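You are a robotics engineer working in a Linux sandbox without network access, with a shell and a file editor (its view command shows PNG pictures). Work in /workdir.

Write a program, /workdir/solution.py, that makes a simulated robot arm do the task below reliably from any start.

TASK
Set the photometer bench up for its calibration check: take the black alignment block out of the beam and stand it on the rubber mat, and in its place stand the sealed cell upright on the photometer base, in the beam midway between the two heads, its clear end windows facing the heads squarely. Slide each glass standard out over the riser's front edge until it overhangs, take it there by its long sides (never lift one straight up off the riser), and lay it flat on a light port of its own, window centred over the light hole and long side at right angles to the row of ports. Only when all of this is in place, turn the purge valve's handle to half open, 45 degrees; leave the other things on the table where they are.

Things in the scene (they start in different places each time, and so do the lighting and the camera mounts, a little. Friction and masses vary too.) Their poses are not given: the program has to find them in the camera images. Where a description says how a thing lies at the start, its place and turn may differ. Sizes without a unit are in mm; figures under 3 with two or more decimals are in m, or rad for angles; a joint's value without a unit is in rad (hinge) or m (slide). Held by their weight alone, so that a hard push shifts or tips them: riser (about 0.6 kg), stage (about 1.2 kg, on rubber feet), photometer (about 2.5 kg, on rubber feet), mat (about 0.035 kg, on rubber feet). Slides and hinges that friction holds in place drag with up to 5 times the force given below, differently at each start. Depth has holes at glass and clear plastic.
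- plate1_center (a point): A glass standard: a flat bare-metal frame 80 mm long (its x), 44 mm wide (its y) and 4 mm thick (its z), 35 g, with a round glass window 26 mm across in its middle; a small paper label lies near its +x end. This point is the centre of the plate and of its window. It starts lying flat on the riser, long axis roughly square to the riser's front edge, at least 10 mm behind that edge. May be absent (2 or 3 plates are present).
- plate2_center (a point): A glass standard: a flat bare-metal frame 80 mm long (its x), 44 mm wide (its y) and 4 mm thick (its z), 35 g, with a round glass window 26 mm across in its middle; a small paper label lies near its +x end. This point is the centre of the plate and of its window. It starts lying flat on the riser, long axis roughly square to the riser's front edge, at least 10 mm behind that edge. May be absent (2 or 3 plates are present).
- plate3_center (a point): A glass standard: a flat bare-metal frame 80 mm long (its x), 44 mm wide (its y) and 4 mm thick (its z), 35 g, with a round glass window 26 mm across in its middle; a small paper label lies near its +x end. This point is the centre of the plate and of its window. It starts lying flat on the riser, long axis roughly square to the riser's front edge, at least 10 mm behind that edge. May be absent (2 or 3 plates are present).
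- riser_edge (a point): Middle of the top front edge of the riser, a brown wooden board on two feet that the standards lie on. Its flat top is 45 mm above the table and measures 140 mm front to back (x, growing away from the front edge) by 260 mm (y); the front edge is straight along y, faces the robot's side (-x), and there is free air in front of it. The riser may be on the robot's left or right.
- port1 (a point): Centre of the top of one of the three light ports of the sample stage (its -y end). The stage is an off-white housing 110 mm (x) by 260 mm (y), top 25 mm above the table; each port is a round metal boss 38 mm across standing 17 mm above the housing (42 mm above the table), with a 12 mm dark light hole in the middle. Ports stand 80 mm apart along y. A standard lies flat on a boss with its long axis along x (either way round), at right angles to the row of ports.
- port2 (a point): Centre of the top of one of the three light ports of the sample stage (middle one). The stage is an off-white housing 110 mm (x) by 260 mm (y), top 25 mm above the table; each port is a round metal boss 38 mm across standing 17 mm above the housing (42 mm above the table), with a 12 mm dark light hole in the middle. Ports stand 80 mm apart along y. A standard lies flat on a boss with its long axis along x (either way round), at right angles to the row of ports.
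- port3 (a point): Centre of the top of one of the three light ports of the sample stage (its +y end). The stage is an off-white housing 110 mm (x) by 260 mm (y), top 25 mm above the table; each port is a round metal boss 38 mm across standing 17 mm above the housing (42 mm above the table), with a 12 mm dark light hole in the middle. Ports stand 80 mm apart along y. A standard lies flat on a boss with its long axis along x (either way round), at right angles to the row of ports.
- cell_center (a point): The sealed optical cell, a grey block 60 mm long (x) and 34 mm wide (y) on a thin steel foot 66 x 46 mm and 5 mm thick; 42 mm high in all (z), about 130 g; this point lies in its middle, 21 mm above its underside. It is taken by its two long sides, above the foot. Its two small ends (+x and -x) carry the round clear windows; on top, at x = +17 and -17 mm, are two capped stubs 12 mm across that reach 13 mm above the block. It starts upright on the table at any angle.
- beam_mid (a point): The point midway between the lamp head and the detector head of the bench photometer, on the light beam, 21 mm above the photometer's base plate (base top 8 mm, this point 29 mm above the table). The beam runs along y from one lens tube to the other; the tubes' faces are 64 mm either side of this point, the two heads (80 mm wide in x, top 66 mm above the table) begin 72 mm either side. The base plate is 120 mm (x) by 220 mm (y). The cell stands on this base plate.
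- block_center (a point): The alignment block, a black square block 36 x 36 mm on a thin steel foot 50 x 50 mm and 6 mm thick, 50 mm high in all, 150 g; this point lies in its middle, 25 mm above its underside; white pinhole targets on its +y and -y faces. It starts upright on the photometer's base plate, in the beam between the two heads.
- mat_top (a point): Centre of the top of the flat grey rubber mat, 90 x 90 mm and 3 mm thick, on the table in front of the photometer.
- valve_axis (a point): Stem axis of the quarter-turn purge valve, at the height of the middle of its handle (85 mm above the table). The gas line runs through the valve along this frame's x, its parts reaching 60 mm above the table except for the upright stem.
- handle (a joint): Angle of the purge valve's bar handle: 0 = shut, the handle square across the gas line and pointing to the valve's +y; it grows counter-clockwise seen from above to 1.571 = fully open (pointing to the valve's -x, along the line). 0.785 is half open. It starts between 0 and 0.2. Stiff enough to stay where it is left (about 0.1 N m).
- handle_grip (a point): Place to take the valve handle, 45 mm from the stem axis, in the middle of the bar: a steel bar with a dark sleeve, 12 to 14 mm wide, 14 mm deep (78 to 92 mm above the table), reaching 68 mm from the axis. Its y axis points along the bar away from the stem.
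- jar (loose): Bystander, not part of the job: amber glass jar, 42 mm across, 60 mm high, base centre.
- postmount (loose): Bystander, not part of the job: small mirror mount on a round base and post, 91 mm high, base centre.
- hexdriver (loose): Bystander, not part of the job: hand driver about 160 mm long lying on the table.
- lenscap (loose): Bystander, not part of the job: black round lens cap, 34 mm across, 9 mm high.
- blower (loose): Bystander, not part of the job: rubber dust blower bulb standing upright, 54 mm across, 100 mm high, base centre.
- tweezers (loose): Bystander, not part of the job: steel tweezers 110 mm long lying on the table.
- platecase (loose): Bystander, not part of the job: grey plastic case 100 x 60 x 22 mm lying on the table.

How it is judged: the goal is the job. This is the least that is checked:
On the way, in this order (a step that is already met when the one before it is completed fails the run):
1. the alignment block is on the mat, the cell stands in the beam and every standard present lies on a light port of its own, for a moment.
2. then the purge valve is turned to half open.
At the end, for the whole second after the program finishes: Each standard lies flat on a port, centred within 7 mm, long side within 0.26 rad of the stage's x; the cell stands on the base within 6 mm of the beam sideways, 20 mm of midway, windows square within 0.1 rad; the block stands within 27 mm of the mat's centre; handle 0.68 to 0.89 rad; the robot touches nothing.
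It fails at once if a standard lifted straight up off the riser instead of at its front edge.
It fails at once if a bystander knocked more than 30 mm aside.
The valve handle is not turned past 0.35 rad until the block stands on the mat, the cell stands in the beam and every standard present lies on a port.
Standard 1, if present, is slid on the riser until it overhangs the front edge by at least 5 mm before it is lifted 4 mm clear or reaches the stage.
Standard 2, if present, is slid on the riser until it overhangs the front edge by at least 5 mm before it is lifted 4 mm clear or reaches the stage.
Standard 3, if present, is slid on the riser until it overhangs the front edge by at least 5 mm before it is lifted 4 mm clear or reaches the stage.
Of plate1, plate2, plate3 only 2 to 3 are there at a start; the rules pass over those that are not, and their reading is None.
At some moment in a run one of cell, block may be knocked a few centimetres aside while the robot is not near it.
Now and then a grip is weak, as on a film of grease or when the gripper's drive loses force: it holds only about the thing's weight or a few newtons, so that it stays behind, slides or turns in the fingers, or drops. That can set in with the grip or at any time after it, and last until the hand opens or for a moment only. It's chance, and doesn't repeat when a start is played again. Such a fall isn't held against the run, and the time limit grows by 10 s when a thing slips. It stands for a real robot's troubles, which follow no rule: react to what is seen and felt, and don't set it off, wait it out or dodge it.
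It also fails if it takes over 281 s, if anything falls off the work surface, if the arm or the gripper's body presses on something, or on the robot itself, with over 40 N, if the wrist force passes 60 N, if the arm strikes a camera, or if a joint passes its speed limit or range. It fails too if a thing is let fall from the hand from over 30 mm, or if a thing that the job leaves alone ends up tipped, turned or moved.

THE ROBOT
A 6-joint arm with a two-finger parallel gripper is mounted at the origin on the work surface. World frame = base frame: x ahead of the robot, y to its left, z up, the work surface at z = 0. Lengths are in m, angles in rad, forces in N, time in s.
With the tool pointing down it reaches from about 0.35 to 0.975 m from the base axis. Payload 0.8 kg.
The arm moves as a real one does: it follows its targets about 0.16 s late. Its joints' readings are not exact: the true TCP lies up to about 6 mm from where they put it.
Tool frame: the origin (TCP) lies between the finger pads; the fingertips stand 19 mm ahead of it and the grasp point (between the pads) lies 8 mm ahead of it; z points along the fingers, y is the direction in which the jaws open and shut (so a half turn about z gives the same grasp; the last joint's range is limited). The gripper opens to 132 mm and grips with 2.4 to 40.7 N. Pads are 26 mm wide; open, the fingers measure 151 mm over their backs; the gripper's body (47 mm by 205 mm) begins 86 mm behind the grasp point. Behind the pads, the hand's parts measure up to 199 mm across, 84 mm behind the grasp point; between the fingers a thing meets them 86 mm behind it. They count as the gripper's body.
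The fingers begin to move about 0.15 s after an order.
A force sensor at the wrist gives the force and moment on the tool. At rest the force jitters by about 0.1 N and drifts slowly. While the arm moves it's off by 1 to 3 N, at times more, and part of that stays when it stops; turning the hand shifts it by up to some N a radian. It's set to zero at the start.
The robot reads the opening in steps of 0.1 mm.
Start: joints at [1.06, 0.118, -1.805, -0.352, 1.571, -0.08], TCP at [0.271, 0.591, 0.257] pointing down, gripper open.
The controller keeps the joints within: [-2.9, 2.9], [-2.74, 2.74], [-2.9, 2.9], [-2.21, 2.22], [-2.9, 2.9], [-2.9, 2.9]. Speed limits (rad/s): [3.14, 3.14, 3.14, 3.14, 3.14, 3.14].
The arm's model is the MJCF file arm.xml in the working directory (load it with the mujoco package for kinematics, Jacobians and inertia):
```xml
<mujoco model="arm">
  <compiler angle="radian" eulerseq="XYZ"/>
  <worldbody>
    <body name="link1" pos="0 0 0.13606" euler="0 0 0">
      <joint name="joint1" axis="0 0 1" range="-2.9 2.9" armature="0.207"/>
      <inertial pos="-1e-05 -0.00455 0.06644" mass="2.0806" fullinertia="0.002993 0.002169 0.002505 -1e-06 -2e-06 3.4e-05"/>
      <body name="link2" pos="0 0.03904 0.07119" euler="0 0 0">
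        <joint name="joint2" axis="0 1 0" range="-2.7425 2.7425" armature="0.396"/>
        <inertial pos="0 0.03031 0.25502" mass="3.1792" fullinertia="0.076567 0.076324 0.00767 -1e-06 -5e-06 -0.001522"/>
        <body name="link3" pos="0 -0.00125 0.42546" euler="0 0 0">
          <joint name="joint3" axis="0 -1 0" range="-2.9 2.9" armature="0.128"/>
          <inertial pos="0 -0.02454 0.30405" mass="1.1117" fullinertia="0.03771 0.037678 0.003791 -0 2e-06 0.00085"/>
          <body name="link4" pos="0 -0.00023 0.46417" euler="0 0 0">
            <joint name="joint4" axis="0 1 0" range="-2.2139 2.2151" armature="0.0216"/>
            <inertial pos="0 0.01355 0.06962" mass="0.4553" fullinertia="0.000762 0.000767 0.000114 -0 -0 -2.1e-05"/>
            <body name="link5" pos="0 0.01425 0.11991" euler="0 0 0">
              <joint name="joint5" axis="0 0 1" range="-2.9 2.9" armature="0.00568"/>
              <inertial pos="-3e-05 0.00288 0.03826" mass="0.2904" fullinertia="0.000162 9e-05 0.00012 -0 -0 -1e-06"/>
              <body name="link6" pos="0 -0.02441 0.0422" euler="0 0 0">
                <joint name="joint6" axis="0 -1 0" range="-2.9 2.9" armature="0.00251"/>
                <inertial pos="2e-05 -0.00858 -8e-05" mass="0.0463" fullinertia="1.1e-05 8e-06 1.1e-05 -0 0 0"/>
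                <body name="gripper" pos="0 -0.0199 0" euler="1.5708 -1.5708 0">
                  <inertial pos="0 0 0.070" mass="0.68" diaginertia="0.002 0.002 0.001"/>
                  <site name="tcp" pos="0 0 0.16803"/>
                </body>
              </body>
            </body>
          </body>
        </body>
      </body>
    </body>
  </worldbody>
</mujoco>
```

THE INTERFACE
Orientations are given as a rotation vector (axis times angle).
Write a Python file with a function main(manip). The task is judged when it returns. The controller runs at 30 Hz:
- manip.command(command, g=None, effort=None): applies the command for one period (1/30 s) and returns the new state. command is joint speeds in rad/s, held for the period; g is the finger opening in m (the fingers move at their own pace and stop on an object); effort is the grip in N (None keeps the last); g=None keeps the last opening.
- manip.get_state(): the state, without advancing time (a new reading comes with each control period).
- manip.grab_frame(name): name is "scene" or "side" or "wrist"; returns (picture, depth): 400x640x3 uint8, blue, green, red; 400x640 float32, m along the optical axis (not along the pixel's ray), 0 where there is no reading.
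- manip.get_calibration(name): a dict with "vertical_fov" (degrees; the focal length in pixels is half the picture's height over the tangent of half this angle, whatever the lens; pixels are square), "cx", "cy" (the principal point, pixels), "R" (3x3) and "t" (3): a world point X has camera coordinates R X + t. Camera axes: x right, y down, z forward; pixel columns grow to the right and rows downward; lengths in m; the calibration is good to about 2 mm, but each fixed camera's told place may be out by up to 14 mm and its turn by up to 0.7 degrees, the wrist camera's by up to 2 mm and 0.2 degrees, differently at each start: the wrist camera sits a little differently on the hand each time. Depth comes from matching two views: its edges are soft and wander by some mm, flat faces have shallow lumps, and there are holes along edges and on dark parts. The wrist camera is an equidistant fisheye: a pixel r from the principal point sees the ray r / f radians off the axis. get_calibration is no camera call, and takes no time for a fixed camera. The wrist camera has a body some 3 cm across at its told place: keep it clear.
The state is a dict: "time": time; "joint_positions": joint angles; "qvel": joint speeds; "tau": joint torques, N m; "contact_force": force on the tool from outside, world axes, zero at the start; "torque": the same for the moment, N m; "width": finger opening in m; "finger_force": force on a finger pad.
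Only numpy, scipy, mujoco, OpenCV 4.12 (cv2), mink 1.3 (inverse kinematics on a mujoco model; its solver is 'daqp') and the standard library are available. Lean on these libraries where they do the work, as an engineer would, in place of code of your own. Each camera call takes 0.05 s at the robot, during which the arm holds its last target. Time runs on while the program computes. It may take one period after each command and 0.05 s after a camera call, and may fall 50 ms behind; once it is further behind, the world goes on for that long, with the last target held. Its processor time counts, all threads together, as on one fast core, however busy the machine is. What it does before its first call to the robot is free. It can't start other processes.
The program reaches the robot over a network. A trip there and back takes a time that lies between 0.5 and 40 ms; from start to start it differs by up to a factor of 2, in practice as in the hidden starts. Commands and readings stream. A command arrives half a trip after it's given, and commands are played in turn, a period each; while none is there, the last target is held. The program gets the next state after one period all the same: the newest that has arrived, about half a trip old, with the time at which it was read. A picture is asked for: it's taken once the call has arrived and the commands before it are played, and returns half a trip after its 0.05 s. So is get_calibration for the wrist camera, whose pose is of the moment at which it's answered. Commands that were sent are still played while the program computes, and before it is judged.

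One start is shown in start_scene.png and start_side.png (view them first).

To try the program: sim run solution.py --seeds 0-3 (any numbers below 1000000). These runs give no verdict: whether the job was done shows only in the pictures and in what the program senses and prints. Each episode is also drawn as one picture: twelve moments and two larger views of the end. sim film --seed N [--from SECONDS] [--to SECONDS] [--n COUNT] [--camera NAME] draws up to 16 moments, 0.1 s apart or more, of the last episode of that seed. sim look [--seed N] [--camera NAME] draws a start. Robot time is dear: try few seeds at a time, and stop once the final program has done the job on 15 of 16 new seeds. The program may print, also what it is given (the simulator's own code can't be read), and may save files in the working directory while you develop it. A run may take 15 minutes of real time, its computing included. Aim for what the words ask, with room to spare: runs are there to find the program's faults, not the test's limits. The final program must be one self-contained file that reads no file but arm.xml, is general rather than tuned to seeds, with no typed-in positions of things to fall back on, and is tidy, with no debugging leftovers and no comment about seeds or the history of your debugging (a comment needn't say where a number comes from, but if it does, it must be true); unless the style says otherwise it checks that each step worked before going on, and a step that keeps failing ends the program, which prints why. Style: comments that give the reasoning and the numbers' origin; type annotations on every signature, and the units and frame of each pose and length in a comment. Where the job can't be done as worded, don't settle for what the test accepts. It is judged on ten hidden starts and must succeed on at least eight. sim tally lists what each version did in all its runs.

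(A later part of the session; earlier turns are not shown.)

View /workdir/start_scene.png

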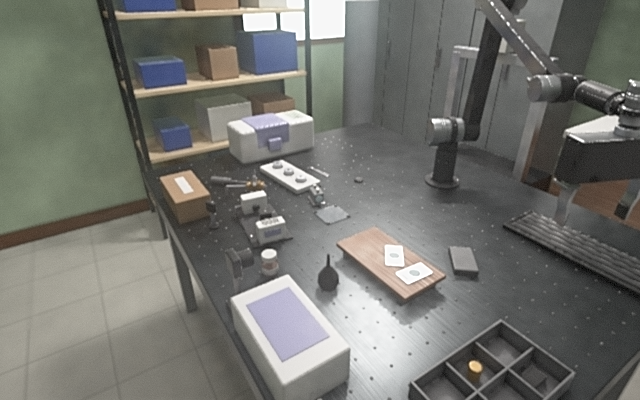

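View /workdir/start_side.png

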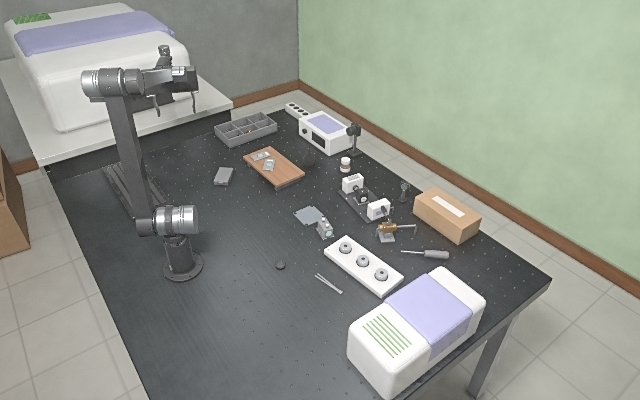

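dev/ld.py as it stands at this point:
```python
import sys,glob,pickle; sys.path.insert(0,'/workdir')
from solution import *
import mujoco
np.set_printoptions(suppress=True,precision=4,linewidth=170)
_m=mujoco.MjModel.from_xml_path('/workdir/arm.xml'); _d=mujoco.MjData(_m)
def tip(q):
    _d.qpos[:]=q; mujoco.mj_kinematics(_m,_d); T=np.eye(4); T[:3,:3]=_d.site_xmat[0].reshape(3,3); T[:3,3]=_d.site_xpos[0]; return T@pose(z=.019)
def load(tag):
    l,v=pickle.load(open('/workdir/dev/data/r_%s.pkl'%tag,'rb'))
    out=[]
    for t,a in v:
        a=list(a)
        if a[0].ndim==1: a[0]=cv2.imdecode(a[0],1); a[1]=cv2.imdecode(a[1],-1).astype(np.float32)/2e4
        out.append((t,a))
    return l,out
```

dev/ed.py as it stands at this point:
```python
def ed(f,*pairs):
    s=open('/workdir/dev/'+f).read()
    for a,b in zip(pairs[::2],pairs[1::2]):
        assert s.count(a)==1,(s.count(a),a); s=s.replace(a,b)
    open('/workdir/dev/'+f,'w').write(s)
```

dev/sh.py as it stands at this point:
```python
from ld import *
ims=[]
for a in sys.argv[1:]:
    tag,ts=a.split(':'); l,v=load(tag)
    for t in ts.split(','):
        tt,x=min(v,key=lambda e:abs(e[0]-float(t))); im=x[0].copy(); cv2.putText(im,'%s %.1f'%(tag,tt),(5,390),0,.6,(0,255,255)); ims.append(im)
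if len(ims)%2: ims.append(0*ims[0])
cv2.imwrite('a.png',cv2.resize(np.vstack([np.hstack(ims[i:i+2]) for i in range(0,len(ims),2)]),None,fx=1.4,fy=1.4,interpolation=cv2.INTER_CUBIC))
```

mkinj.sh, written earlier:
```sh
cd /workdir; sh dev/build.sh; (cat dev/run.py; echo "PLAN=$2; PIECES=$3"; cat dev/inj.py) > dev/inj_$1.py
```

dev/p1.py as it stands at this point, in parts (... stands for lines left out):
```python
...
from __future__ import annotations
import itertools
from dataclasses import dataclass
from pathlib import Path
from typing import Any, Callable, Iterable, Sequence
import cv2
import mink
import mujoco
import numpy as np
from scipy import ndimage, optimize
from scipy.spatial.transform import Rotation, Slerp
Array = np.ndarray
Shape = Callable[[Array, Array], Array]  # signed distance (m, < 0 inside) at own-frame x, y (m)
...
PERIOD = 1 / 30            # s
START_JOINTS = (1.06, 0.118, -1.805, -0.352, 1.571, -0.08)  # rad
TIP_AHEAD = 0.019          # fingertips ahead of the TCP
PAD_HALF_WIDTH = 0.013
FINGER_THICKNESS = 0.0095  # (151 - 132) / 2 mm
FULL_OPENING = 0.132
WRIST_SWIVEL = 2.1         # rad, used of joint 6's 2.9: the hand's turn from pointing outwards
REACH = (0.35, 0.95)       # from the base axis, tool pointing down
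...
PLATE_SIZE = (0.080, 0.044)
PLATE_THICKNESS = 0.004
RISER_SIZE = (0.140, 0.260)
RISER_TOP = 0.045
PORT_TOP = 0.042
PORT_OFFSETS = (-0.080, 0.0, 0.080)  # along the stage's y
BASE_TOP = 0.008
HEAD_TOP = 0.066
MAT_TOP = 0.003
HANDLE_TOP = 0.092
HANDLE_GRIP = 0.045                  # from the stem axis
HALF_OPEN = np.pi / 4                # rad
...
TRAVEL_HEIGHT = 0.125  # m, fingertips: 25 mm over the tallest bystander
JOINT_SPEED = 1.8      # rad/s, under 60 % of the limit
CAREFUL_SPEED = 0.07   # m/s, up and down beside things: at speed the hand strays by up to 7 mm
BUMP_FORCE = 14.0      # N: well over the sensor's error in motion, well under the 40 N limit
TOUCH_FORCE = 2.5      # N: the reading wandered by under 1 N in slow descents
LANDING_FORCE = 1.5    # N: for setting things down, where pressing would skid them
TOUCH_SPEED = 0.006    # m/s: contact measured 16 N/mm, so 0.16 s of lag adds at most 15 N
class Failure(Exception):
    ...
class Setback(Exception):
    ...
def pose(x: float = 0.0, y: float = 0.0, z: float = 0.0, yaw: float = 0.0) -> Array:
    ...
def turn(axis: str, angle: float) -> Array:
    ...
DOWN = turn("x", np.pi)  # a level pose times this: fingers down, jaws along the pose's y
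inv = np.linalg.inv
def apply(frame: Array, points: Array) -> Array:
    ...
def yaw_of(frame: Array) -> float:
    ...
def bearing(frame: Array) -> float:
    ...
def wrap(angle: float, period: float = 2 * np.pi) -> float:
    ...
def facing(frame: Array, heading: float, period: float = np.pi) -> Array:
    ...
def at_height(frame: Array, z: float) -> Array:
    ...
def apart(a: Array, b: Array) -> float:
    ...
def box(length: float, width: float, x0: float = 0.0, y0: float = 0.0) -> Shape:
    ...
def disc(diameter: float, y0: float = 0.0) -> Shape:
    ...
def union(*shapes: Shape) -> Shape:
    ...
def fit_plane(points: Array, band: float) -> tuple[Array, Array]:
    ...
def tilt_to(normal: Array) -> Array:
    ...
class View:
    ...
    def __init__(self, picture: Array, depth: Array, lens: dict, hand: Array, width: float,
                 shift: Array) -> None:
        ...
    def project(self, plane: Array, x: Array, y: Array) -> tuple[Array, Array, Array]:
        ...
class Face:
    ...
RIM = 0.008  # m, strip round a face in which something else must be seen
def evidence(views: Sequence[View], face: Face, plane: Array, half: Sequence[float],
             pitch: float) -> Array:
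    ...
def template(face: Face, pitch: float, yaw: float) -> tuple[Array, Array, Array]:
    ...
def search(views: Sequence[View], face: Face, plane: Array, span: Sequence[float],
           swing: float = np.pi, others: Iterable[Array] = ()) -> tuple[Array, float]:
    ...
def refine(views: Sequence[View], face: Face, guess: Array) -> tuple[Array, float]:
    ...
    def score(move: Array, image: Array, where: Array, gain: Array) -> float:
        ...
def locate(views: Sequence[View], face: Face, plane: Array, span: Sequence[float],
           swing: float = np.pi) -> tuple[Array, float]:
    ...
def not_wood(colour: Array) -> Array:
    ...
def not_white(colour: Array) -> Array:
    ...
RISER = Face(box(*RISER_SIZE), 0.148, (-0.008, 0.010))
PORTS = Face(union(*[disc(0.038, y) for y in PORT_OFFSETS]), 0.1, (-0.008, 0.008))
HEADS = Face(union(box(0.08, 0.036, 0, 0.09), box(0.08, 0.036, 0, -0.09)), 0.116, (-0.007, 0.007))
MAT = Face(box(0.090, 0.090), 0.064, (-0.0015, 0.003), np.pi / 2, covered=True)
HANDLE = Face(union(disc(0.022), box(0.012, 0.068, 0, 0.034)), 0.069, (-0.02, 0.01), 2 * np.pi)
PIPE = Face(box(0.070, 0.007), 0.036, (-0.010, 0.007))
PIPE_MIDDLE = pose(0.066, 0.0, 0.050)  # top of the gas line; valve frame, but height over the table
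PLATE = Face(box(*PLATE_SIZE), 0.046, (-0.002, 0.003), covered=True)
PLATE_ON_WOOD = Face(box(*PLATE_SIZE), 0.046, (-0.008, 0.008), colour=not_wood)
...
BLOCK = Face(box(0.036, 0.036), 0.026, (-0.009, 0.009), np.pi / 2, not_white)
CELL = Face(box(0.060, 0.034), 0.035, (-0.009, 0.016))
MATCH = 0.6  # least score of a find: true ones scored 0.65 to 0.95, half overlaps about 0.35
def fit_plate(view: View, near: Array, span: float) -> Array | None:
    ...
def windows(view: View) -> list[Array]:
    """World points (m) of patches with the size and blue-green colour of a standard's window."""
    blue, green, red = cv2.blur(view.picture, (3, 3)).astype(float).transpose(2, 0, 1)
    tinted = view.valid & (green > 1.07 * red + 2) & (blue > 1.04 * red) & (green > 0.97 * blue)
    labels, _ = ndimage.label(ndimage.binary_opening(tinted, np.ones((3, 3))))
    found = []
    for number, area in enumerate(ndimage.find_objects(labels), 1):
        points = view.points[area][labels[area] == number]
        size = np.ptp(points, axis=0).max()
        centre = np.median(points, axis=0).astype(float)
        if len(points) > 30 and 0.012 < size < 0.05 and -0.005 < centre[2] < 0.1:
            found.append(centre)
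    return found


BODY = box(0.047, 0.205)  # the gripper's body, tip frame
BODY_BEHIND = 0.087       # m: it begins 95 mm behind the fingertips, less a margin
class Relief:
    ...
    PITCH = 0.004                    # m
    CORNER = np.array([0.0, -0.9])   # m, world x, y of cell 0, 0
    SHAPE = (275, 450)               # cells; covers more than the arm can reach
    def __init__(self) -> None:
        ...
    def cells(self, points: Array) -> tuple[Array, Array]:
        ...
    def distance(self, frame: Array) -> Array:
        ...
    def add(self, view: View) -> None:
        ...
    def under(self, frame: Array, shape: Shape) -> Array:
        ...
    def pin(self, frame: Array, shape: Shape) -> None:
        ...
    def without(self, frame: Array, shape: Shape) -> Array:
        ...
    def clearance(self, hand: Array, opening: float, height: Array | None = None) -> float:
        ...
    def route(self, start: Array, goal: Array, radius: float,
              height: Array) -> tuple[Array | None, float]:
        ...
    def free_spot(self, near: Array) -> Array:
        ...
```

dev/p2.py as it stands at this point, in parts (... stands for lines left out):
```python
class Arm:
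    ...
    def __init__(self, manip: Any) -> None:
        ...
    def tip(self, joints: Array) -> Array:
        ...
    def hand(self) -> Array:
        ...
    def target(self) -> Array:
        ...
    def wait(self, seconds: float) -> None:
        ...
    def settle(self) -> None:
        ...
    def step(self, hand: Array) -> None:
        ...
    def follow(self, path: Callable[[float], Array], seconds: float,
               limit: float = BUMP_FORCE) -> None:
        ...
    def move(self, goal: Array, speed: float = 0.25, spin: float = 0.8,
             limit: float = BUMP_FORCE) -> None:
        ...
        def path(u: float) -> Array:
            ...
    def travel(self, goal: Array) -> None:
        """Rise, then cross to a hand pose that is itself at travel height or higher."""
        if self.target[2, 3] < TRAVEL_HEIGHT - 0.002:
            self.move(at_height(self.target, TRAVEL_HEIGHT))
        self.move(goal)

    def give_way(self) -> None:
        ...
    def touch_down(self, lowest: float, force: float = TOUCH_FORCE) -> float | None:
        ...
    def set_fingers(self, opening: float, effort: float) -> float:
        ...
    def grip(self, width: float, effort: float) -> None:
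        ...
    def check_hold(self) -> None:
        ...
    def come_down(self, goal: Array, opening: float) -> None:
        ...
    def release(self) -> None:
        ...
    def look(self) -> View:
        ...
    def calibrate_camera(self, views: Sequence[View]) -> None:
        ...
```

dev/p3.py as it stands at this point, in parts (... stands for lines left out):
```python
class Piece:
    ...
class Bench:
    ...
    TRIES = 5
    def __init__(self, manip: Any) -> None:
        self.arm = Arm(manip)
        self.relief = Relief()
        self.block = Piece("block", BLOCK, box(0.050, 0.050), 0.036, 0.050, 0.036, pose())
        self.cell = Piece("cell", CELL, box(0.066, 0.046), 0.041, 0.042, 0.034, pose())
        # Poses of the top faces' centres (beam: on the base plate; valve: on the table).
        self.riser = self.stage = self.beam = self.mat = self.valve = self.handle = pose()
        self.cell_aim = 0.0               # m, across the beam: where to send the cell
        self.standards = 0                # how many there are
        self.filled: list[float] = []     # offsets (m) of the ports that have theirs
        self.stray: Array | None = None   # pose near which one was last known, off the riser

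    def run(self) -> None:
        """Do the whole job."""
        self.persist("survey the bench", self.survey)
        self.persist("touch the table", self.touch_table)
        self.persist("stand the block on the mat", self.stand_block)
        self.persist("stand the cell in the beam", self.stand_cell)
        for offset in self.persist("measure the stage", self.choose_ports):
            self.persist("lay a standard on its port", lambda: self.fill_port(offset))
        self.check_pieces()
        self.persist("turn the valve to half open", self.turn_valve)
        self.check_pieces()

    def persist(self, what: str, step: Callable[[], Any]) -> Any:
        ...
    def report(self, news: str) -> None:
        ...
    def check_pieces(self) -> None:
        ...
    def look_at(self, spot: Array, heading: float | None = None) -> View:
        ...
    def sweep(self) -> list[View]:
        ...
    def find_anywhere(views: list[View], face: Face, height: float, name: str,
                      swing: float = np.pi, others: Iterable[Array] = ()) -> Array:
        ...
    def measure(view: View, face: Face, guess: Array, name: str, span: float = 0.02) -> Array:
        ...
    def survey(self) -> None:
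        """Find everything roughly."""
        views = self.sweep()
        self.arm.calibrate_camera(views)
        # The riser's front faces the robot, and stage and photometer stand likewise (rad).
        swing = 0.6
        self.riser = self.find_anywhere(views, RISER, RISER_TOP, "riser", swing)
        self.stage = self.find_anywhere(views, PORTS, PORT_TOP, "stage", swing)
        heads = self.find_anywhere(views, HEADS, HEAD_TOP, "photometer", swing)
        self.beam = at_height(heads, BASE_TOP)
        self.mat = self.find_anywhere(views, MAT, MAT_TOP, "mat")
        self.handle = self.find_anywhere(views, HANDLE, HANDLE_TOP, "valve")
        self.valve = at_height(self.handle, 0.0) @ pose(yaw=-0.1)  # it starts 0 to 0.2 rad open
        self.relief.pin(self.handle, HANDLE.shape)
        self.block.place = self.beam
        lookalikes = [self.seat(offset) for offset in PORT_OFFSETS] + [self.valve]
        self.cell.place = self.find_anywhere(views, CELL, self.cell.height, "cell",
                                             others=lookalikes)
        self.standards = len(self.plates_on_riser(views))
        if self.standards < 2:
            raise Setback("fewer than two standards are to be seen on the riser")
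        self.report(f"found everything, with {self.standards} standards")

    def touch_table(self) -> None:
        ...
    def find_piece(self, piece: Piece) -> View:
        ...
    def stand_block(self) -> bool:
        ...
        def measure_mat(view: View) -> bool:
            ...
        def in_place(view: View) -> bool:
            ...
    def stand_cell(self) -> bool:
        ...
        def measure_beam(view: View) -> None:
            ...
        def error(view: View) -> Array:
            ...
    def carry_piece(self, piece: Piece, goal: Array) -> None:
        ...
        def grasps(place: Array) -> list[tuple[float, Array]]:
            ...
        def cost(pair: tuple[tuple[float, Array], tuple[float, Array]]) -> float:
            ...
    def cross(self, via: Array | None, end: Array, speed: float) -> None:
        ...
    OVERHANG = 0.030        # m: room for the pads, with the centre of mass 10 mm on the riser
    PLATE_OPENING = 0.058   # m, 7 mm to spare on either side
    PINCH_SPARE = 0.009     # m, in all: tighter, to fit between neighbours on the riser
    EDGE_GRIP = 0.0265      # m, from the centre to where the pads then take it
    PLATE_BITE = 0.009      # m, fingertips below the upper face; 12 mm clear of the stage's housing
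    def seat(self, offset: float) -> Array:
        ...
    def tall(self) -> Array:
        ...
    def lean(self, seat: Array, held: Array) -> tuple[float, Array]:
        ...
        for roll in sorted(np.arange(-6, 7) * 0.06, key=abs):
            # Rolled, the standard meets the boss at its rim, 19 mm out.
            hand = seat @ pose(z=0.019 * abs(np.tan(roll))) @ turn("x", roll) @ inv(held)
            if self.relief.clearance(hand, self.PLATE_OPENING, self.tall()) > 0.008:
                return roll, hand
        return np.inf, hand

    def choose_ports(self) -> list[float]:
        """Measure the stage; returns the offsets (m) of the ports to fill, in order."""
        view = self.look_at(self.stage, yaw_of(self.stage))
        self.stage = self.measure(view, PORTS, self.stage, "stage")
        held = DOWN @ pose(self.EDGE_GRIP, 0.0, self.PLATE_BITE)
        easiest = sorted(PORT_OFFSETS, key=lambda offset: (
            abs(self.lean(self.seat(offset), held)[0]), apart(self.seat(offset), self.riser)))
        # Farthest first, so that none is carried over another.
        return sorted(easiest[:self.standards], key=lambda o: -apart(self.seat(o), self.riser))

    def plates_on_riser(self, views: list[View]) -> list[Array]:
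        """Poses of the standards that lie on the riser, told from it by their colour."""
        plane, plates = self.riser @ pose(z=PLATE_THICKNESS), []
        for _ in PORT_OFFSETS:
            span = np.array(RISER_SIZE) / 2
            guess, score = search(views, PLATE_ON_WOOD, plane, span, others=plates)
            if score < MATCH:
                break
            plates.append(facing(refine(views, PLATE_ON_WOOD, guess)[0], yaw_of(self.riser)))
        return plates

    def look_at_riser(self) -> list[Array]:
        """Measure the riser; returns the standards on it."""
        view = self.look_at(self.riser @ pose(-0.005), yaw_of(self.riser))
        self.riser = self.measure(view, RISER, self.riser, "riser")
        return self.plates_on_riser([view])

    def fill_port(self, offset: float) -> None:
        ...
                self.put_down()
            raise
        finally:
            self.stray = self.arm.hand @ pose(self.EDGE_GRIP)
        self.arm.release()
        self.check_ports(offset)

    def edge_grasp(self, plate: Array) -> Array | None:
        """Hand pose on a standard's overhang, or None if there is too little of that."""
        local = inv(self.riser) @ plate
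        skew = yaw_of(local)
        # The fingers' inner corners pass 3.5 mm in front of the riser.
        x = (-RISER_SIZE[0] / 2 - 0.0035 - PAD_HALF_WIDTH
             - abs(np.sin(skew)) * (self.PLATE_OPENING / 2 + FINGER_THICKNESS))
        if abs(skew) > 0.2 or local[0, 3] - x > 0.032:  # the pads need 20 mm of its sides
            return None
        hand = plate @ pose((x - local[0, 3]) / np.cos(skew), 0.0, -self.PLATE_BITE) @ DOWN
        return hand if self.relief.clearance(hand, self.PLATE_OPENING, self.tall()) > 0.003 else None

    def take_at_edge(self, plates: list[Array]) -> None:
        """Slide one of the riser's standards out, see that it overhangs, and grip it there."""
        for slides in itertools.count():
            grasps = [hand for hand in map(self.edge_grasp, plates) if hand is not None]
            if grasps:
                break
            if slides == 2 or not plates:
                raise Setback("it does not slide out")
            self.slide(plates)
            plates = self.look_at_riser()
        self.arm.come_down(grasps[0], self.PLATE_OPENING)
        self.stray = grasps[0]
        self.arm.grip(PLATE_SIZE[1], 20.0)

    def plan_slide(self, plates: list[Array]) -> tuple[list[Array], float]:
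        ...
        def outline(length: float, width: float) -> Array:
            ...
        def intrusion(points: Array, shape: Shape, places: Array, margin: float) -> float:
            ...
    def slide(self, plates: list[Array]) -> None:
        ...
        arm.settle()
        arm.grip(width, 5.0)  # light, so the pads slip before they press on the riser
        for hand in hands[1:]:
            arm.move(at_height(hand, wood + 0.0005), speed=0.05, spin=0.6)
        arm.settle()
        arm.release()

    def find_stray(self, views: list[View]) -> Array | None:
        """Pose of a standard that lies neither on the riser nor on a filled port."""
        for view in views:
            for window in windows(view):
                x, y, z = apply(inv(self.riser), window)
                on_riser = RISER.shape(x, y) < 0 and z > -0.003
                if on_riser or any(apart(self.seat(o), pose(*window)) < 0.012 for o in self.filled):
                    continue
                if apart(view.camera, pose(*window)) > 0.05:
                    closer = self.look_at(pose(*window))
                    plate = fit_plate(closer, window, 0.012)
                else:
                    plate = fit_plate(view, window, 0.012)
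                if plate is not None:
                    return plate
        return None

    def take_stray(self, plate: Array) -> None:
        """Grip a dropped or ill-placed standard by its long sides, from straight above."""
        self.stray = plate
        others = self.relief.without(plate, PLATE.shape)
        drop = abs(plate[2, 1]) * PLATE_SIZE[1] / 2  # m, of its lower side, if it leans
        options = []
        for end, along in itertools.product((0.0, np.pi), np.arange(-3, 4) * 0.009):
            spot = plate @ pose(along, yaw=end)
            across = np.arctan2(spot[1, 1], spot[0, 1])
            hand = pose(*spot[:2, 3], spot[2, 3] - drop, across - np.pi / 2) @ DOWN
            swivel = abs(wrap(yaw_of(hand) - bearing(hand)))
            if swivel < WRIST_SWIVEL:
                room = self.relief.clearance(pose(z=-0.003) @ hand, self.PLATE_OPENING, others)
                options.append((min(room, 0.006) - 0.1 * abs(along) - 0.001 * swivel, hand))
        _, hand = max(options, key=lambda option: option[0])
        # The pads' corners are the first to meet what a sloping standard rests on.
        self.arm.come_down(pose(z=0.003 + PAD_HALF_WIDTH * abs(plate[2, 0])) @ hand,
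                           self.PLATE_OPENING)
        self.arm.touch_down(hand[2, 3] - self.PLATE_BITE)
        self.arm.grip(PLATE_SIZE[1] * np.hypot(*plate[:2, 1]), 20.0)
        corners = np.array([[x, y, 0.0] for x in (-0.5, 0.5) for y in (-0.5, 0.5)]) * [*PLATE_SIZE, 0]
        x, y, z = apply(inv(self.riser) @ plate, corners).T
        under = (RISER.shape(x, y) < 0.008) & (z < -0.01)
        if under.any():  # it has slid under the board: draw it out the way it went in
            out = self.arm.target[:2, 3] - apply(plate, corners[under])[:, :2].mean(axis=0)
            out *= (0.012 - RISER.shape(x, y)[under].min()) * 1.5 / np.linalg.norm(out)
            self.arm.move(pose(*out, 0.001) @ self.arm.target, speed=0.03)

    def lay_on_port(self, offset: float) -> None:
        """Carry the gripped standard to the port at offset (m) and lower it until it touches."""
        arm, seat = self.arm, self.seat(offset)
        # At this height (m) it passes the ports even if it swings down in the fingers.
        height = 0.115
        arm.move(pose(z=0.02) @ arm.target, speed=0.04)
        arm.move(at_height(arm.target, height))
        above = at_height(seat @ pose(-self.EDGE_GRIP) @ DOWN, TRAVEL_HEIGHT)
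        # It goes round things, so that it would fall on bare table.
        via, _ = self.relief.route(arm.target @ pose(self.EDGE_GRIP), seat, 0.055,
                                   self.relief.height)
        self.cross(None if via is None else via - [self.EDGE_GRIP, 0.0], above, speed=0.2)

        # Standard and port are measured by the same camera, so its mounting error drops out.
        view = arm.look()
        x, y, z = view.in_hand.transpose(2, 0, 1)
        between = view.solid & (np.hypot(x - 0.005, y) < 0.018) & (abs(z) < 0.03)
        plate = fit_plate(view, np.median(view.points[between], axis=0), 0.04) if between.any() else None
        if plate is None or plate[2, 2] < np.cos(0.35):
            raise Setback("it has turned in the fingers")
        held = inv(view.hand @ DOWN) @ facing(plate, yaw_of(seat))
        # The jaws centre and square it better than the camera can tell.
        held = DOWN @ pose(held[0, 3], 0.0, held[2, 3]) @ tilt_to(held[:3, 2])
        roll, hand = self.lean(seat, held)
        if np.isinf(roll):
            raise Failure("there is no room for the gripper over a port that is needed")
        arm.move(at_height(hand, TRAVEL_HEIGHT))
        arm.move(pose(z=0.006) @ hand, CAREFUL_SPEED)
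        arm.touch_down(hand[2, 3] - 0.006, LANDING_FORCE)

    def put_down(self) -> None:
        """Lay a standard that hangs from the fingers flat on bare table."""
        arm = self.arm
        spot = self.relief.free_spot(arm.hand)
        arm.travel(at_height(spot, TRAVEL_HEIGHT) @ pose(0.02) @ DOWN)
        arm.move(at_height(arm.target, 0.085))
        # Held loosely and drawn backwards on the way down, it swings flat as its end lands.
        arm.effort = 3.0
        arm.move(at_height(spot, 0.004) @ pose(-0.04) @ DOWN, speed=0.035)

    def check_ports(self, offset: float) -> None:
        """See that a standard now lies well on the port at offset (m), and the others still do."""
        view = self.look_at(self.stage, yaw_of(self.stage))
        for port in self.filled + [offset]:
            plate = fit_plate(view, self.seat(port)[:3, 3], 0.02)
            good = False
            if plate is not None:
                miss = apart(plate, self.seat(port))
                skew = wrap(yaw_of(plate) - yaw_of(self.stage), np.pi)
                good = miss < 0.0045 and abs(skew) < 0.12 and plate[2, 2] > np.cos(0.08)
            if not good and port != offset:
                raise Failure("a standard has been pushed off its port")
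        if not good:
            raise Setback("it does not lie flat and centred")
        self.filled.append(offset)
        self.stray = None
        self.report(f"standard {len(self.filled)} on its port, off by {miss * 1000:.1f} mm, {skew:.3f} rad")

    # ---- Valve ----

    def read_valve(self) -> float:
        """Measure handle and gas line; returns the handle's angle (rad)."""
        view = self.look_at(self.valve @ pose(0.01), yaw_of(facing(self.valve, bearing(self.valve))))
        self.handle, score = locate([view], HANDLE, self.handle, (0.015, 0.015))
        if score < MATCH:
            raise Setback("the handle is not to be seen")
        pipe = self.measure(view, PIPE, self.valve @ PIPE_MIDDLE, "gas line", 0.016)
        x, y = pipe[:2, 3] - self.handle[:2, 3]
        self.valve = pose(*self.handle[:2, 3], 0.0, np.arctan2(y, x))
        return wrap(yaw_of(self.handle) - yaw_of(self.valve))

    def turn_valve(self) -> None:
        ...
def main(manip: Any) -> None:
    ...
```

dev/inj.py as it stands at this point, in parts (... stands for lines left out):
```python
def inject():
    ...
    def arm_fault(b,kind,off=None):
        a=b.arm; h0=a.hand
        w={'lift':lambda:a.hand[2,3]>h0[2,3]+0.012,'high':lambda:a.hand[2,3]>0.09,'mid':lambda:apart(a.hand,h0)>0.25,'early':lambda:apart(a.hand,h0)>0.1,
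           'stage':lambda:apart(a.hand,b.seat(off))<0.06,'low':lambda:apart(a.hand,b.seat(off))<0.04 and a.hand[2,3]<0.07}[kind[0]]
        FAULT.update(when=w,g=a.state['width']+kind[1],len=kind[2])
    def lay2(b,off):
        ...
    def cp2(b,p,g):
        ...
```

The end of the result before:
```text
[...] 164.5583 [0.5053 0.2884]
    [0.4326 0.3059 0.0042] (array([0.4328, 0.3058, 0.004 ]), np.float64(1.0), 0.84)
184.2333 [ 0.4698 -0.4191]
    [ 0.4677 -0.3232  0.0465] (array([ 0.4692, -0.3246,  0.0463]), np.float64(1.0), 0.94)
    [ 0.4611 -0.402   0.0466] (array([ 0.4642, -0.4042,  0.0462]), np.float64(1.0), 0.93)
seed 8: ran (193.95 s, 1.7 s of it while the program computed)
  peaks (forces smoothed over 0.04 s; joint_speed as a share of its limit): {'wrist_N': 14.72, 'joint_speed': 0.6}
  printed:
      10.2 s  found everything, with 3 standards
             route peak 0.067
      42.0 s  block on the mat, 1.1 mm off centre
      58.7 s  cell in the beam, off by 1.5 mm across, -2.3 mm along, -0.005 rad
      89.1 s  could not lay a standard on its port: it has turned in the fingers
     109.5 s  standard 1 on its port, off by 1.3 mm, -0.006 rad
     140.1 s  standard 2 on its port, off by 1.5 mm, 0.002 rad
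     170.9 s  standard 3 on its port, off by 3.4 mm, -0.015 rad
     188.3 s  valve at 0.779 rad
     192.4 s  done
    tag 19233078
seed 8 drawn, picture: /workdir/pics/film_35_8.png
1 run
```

```bash
cd /workdir/dev; cat > t9.py <<'E'
from ld import *
cols=[]
for fn in glob.glob('data/r_*'):
    try: l,v=load(fn[7:-4])
    except: continue
    Vs=[View(*a) for t,a in v[:5]]; st=refine(Vs,PORTS,search(Vs,PORTS,pose(.57,0,.042),(.24,.52),.6)[0])[0]; first=True
    for t,a in v[5:]:
        V=View(*a)
        if a[4]>.1 and apart(V.camera,st)<.03 and abs(yaw_of(V.hand)-yaw_of(st))<.05:
            if first: st=locate([V],PORTS,st,(.02,.02),.3)[0]; first=False; continue
            out=[]
            for o in PORT_OFFSETS:
                p=fit_plate(V,(st@pose(0,o,.004))[:3,3],.02)
                if p is not None:
                    x,y=np.mgrid[-.007:.007:9j,-.007:.007:9j]; c=V.project(p,x,y)[1].reshape(-1,3).mean(0); cols.append(c)
                    w=[(inv(st)@pose(*w))[:2,3]-[0,o] for w in windows(V) if apart(pose(*w),p)<.01]
                    out.append('%s %s'%((((inv(st)@p)[:2,3]-[0,o])*1000).round(1),(np.array(w)*1000).round(1)))
            last=out
    if not first: print(fn,st[1,3].round(2),last)
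l,v=load('18597504')
for t,a in v:
    if abs(t-87.3)<.1: print(a[0][165:175,228:238].mean((0,1)))
c=np.array(cols); print(np.percentile(c[:,1]/c[:,2],[0,5,50,100]),np.percentile(c[:,0]/c[:,2],[0,5,50,100]),np.percentile(c[:,1]/c[:,0],[0,5,50,100]),np.percentile(c[:,1],[0,5,50,100]))
l,v=load('19233078'); R=Relief()
for t,a in v:
    if t<30: V=View(*a); R.add(V); print(t,end=' ')
c,s=locate([V],BLOCK,pose(*V.camera[:2,3],.054),(.05,.05)); print(c[:3,3],s)
o=R.without(c,box(.05,.05))
k=cv2.getStructuringElement(2,(23,23)); sw=cv2.dilate(o.astype(np.float32),k)
f=lambda h: cv2.resize(cv2.applyColorMap(np.clip(h[60:220,120:330][::-1,::-1]/.1*255,0,255).astype(np.uint8),cv2.COLORMAP_TURBO),None,fx=4,fy=4,interpolation=0)
cv2.imwrite('a.png',np.hstack([f(R.height),f(sw)]))
E
python3 t9.py
```

View /workdir/dev/a.png

```text
data/r_16740077.pkl -0.38 ['[ 0.2 -0.9] [[ 0.4 -0.8]]', '[ 1.7 -1.7] [[ 1.6 -0.9]]']
data/r_19233078.pkl -0.4 ['[-1.1 -1.5] [[-1.5 -1.6]]', '[ 1.2 -1.1] [[ 0.7 -1.1]]', '[ 2.8 -1.7] [[ 2.2 -1.2]]']
data/r_18019892.pkl 0.32 ['[0.1 0.6] []', '[0.9 0.8] [[0.6 1.3]]']
data/r_18597504.pkl -0.33 ['[-0.2 -1.2] [[ 0.9 -0.7]]', '[ 1.4 -1. ] []']
data/r_16740171.pkl -0.4 ['[-1.1 -1. ] [[-0.2  0.4]]', '[ 0.1 -1.1] [[ 0.7 -1.1]]', '[ 2.4 -1.8] [[ 2.5 -1.6]]']
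data/r_17351478.pkl 0.32 ['[-1.1 -1. ] [[-0.2  0.4]]', '[ 0.1 -1.1] [[ 0.7 -1.1]]', '[ 2.4 -1.8] [[ 2.5 -1.6]]']
data/r_16117477.pkl -0.32 ['[-0.3 -2.5] []', '[ 0.9 -2.2] []', '[ 1.5 -2.3] [[ 1.6 -1.8]]']
data/r_16740064.pkl 0.35 ['[-0.4  0.5] [[-0.3 -0.2]]', '[0.3 0.8] [[0.5 1. ]]']
data/r_18594499.pkl -0.4 ['[-0.9 -2.4] []', '[ 0.1 -1.6] [[-3.1  0.3]]', '[ 1.2 -1.8] [[-0.1 -0.7]]']
data/r_16740076.pkl -0.37 ['[-1.  -1.1] [[-0.3 -1. ]]', '[ 0.6 -1.3] [[ 0.  -1.8]]', '[ 1.6 -1.6] [[ 2.1 -1. ]]']
[226.94 228.92 216.96]
[1.0637 1.0672 1.085  1.0989] [1.0555 1.0575 1.0674 1.085 ] [1.     1.0003 1.0157 1.0315] [166.3704 168.8642 183.4074 194.679 ]
2.3 4.2833 6.2083 8.225 10.1417 20.6583 22.4833 24.1333 [0.6809 0.0592 0.054 ] 0.9088379740715027
```

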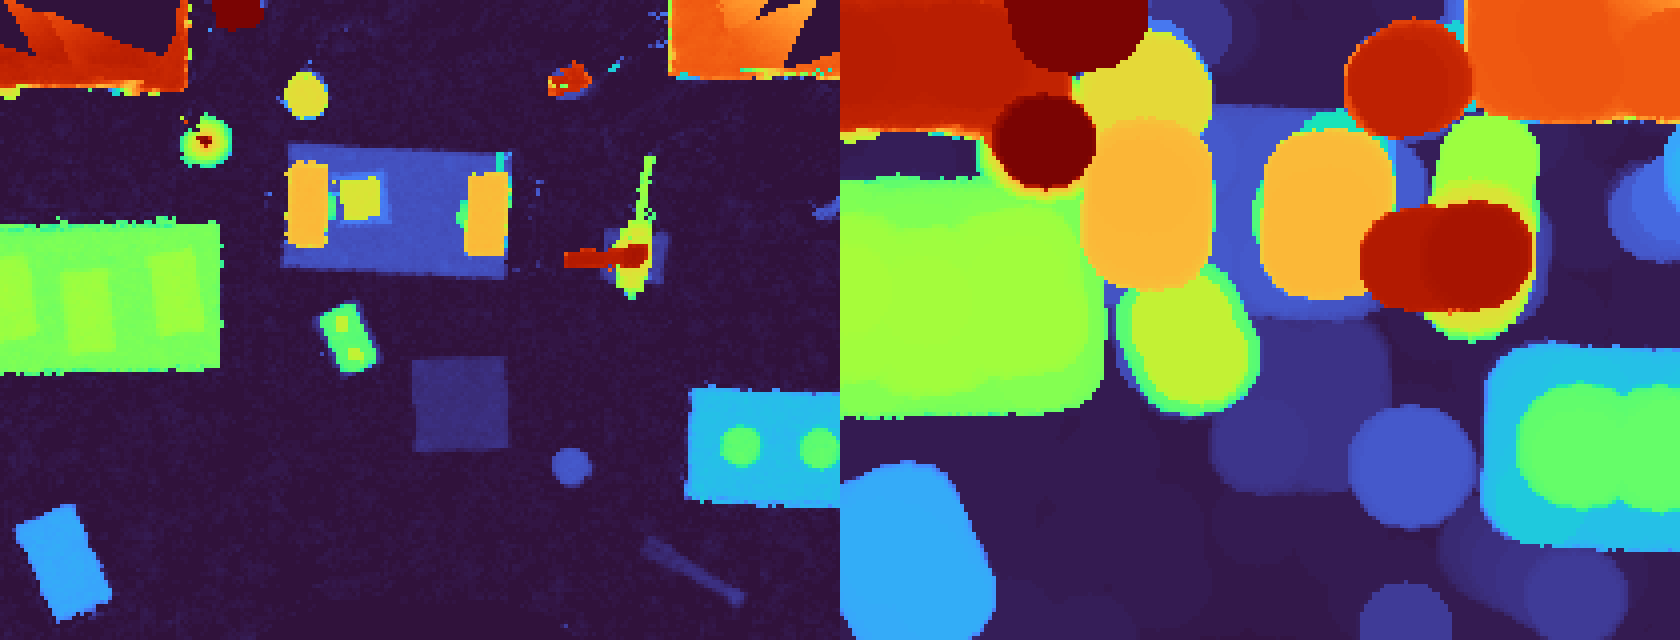

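```bash
cd /workdir/dev; python3 - <<'E'
from ed import ed
ed('p1.py','''    blue, green, red = cv2.blur(view.picture, (3, 3)).astype(float).transpose(2, 0, 1)
    tinted = view.valid & (green > 1.07 * red + 2) & (blue > 1.04 * red) & (green > 0.97 * blue)
''','''    blue, green, red = cv2.blur(view.picture, (5, 5)).astype(int).transpose(2, 0, 1)
    # Windows showed green at 165 or more, some 14 levels above red and level with blue.
    tinted = view.valid & (green > 130) & (green - red > 6) & (blue - red > 3) & (green - blue > -3)
''')
ed('p2.py','''        if self.target[2, 3] < TRAVEL_HEIGHT - 0.002:
            self.move(at_height(self.target, TRAVEL_HEIGHT))
''','''        if self.target[2, 3] < goal[2, 3] - 0.002:
            self.move(at_height(self.target, goal[2, 3]))
''')
s=open('p3.py').read()
def rep(a,b,new):
    global s
    i=s.index(a); j=s.index(b,i); s=s[:i]+new+s[j:]
rep('    def choose_ports','    def plates_on_riser','''    def choose_ports(self) -> None:
        """Measure the stage and pick a port for each standard."""
        heading = yaw_of(self.stage)
        self.stage = self.measure(self.look_at(self.stage, heading), PORTS, self.stage, "stage")
        held = DOWN @ pose(self.EDGE_GRIP, 0.0, self.PLATE_BITE)
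        easiest = sorted(PORT_OFFSETS, key=lambda offset: (
            abs(self.lean(self.seat(offset), held)[0]), apart(self.seat(offset), self.riser)))
        # Farthest first, so that none is carried over another.
        chosen = sorted(easiest[:self.standards], key=lambda o: -apart(self.seat(o), self.riser))
        # The arm's errors differ by some 2 mm from port to port; seen from right above, they cancel.
        for offset in chosen:
            stage = self.stage
            if offset:
                stage = self.measure(self.look_at(self.seat(offset), heading), PORTS, stage, "stage")
            self.aims[offset] = stage @ inv(self.stage) @ self.seat(offset)

''')
rep('    def look_at_riser','    def edge_grasp','''    def look_at_riser(self, offset: float = 0.0) -> list[Array]:
        """Measure the riser from offset (m) along its edge; returns the standards on it."""
        view = self.look_at(self.riser @ pose(-0.005, offset), yaw_of(self.riser))
        self.riser = self.measure(view, RISER, self.riser, "riser")
        return self.plates_on_riser([view])

    def fill_port(self) -> None:
        """Get one more standard onto a port: a dropped or ill-placed one, else the riser's next."""
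        stray = None if self.stray is None else self.find_stray([self.look_at(self.stray)])
        if stray is None:
            plates = self.look_at_riser()
            if len(plates) + len(self.filled) < self.standards:
                stray = self.find_stray([self.look_at(self.riser @ pose(-0.12), 0.0)])
                stray = self.find_stray(self.sweep()) if stray is None else stray
                if stray is None:
                    raise Setback("a standard has gone missing")
        empty = [offset for offset in self.aims if offset not in self.filled]
        if stray is None:
            self.stray = None
            self.take_at_edge(plates)
        else:
            self.take_stray(stray)
            empty.sort(key=lambda offset: apart(self.seat(offset), stray) > 0.04)
        try:
            self.lay_on_port(self.aims[empty[0]])
        except Setback:
            if self.arm.held_width is not None:
                self.put_down()
            raise
        finally:
            self.stray = self.arm.hand @ pose(self.EDGE_GRIP)
        self.arm.release()
        self.check_ports(empty[0])

''')
rep('    def find_stray','    def take_stray','''    def find_stray(self, views: list[View]) -> Array | None:
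        """Pose of a standard that lies neither on the riser nor on a filled port."""
        # The cell's end windows have the same colour.
        ruled_out = [self.seat(offset) for offset in self.filled]
        ruled_out += [self.cell.place @ pose(end) for end in (-0.03, 0.03)]
        for view in views:
            # Glare can bleach a window, but one that lies flat on the table shows by its shape.
            below = pose(*view.camera[:2, 3], PLATE_THICKNESS)
            flat, score = search([view], PLATE, below, (0.12, 0.15))
            spots = [pose(*window) for window in windows(view)] + [flat] * (score > MATCH)
            for spot in sorted(spots, key=lambda spot: apart(spot, self.stage)):
                x, y, z = (inv(self.riser) @ spot)[:3, 3]
                on_riser = RISER.shape(x, y) < 0 and z > -0.003
                if on_riser or any(apart(spot, other) < 0.012 for other in ruled_out):
                    continue
                close = apart(view.camera, spot) < 0.05 and view.hand[2, 3] < 0.2
                plate = fit_plate(view if close else self.look_at(spot), spot[:3, 3], 0.012)
                if plate is not None:
                    return plate
                ruled_out.append(spot)
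        return None

''')
rep('    def lay_on_port','        # Standard and port are measured','''    def carry_plate(self, goal: Array) -> None:
        """Bring the gripped standard over a pose, going round things so it would fall clear.

        At travel height it passes over the ports even if it swings down in the fingers.
        """
        arm = self.arm
        arm.move(at_height(arm.target, min(arm.target[2, 3] + 0.02, TRAVEL_HEIGHT)), speed=0.03)
        arm.move(at_height(arm.target, TRAVEL_HEIGHT))
        via, _ = self.relief.route(arm.target @ pose(self.EDGE_GRIP), goal, 0.055, self.relief.height)
        above = at_height(goal @ pose(-self.EDGE_GRIP) @ DOWN, TRAVEL_HEIGHT)
        self.cross(None if via is None else via - [self.EDGE_GRIP, 0.0], above, speed=0.2)

    def lay_on_port(self, seat: Array) -> None:
        """Carry the gripped standard to its pose on a port and lower it until it touches."""
        arm = self.arm
        self.carry_plate(seat)
''')
rep('    def check_ports','    # ---- Valve','''    def check_ports(self, offset: float) -> None:
        """See that a standard now lies well on the port at offset (m), and the others still do."""
        view = self.look_at(self.stage, yaw_of(self.stage))
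        ports, self.filled, self.stray = self.filled + [offset], [], None
        for port in ports:
            seat = self.seat(port)
            plate = fit_plate(view, seat[:3, 3], 0.02)
            if plate is not None:
                miss, skew = apart(plate, seat), wrap(yaw_of(plate) - yaw_of(seat), np.pi)
            # Limits: m and rad, well inside what is checked.
            if plate is not None and miss < 0.0045 and abs(skew) < 0.12 and plate[2, 2] > np.cos(0.08):
                self.filled.append(port)
            else:
                self.stray = seat
        if self.stray is not None:
            raise Setback("one does not lie flat and centred")
        self.report(f"standard {len(ports)} on its port, off by {miss * 1000:.1f} mm, {skew:.3f} rad")

''')
open('p3.py','w').write(s)
ed('p3.py','''        for offset in self.persist("measure the stage", self.choose_ports):
            self.persist("lay a standard on its port", lambda: self.fill_port(offset))
''','''        self.persist("measure the stage", self.choose_ports)
        while len(self.filled) < self.standards:
            self.persist("lay a standard on its port", self.fill_port)
''',
'''        self.filled: list''','''        self.aims: dict[float, Array] = {}  # port's offset (m): pose to lay a standard in
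        self.filled: list''',
'''            self.slide(plates)
            plates = self.look_at_riser()
''','''            self.slide(plates)
            plates = self.look_at_riser((inv(self.riser) @ self.arm.target)[1, 3])
''',
'''        arm.travel(at_height(spot, TRAVEL_HEIGHT) @ pose(0.02) @ DOWN)
''','''        self.carry_plate(spot @ pose(0.045))
''',
'''        return wrap(yaw_of(self.handle) - yaw_of(self.valve))''','''        self.relief.pin(self.handle, HANDLE.shape)
        return wrap(yaw_of(self.handle) - yaw_of(self.valve))''')
ed('inj.py',"apart(a.hand,b.seat(off))<0.06,","apart(a.hand,off)<0.035,","apart(a.hand,b.seat(off))<0.04 and a.hand[2,3]<0.07","apart(a.hand,off)<0.04 and a.hand[2,3]<0.11")
E
sh mkinj.sh a "[('stage',.001,8),('low',.0006,7),('stage',.0006,6)]" "[]"; cd ..; sim run dev/inj_a.py --seeds 18-19
```

```text
seed 18: ran (215.11 s, 2.02 s of it while the program computed)
  peaks (forces smoothed over 0.04 s; joint_speed as a share of its limit): {'wrist_N': 12.05, 'joint_speed': 0.62}
  printed:
      10.6 s  found everything, with 3 standards
      37.3 s  block on the mat, 2.1 mm off centre
      56.2 s  cell in the beam, off by 1.5 mm across, -1.6 mm along, -0.004 rad
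       >>> fault at 84.7
      85.7 s  could not lay a standard on its port: it slipped out of the fingers
     106.6 s  standard 1 on its port, off by 0.6 mm, 0.000 rad
       >>> fault at 130.3
     131.2 s  could not lay a standard on its port: it slipped out of the fingers
     150.4 s  standard 2 on its port, off by 0.7 mm, -0.008 rad
     170.9 s  could not lay a standard on its port: it slipped out of the fingers
     191.7 s  standard 3 on its port, off by 0.7 mm, 0.000 rad
     208.8 s  valve at 0.776 rad
     213.6 s  done
    tag 19828783
seed 19: ran (168.6 s, 1.54 s of it while the program computed)
  peaks (forces smoothed over 0.04 s; joint_speed as a share of its limit): {'wrist_N': 11.71, 'joint_speed': 0.63}
  printed:
      10.6 s  found everything, with 2 standards
      33.6 s  block on the mat, 1.3 mm off centre
      51.7 s  cell in the beam, off by 1.6 mm across, -0.5 mm along, -0.002 rad
       >>> fault at 77.3
      78.3 s  could not lay a standard on its port: it slipped out of the fingers
      98.1 s  standard 1 on its port, off by 0.5 mm, 0.013 rad
       >>> fault at 123.3
     124.1 s  could not lay a standard on its port: it slipped out of the fingers
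     143.1 s  standard 2 on its port, off by 0.8 mm, -0.019 rad
     162.4 s  valve at 0.786 rad
     167.1 s  done
    tag 19828780
seed 18 drawn, picture: /workdir/pics/film_37_18.png
seed 19 drawn, picture: /workdir/pics/film_37_19.png
2 run
```

```bash
cd /workdir/dev; python3 sh.py 19828783:88,133,173,191 19828780:80,126
```

View /workdir/dev/a.png

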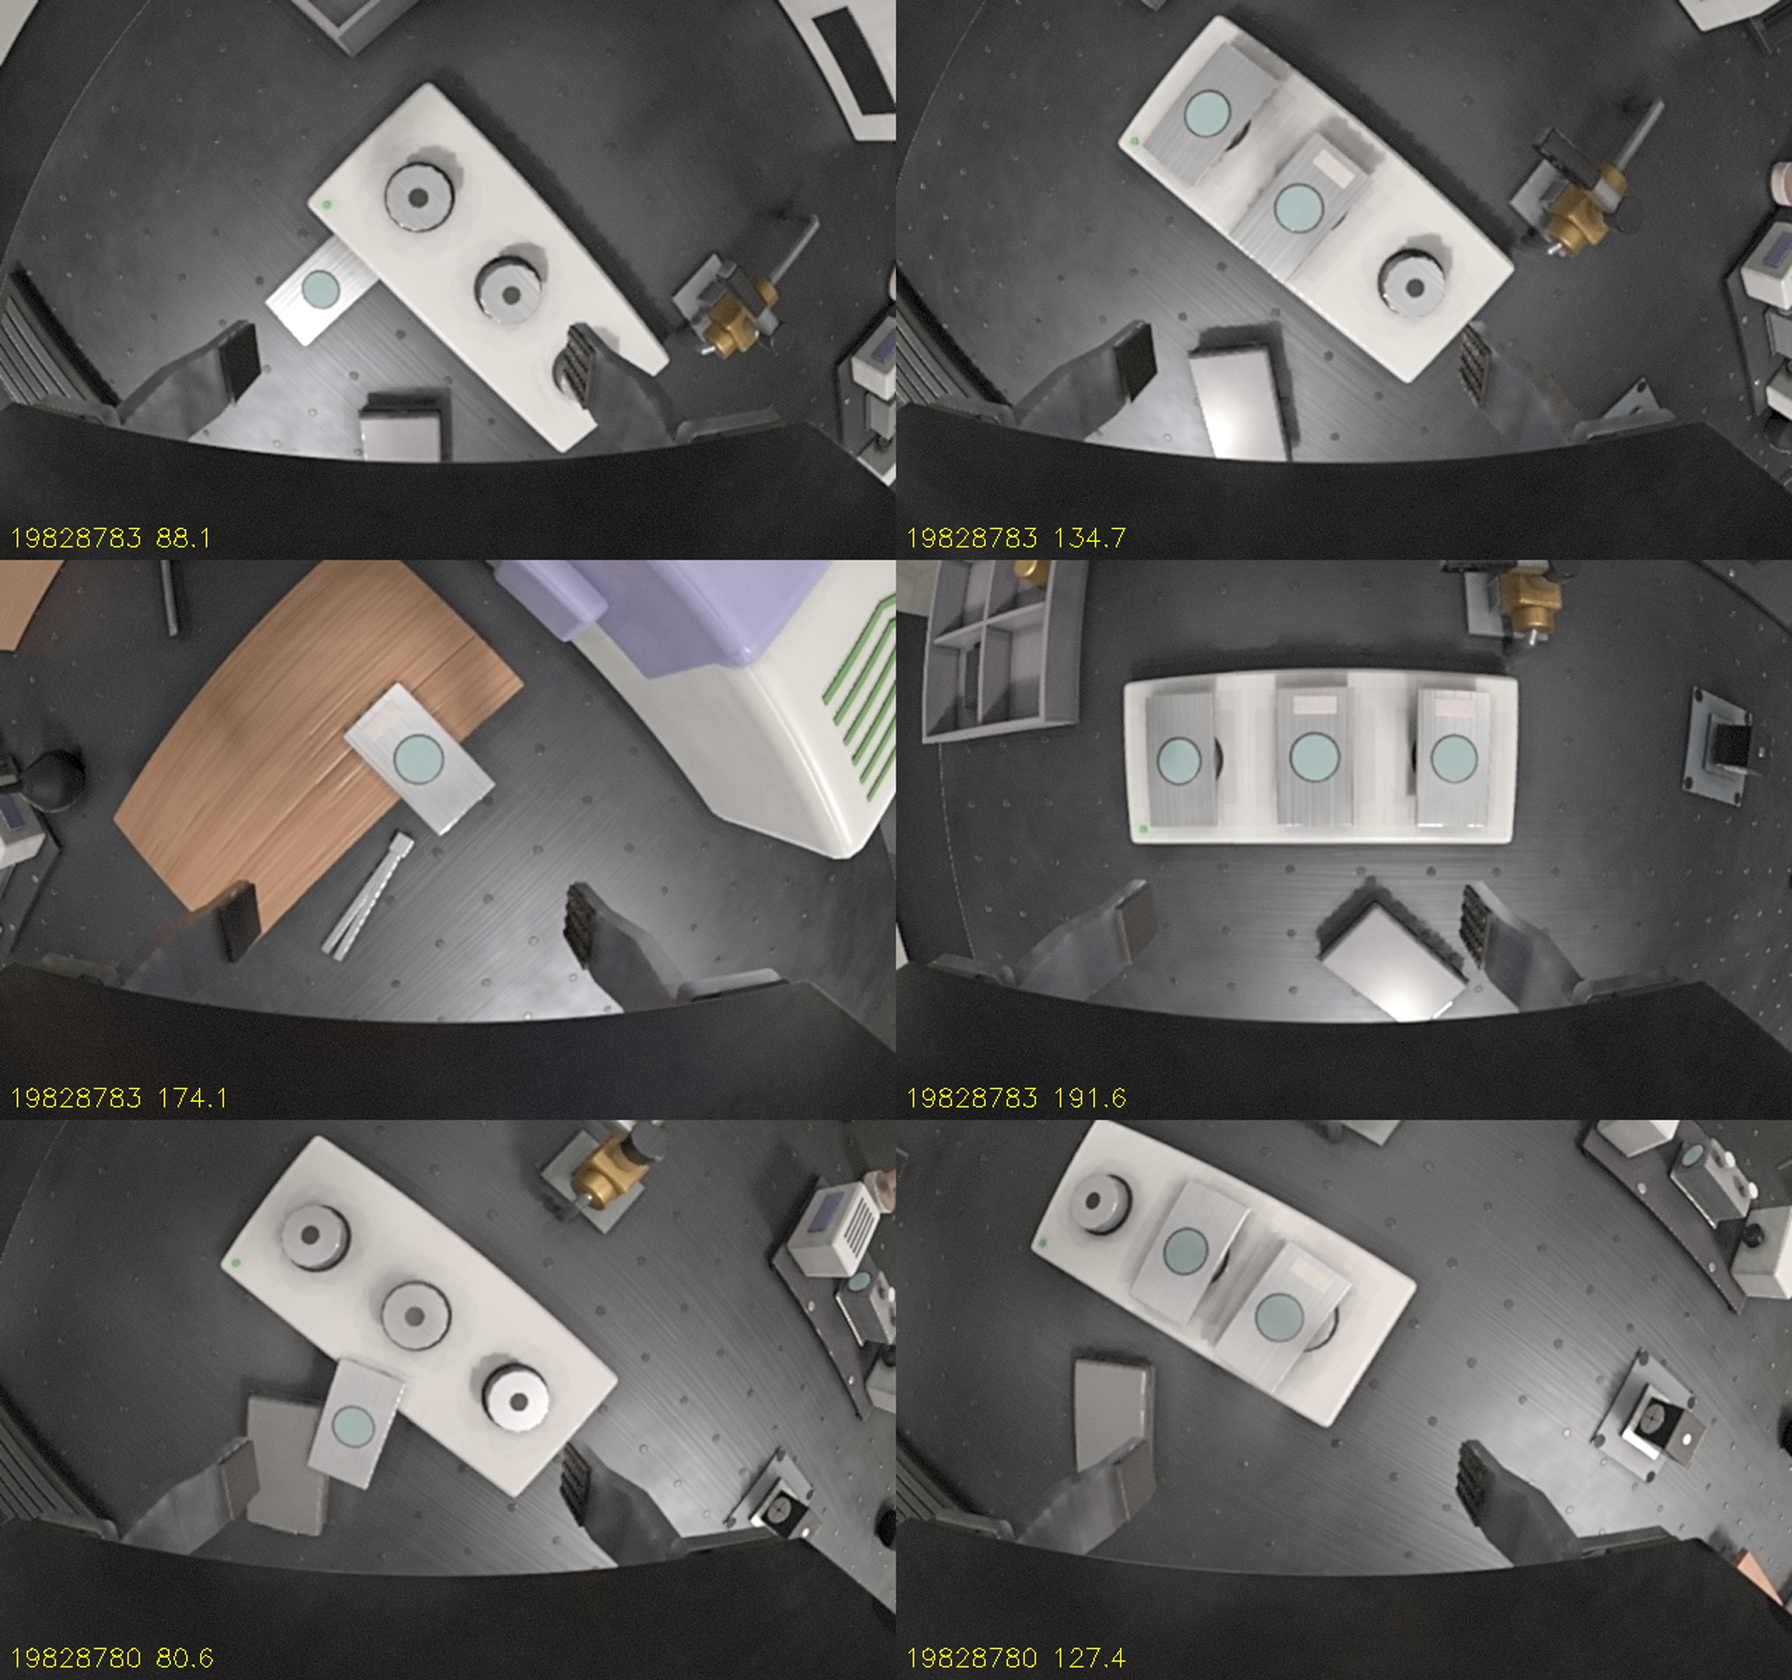

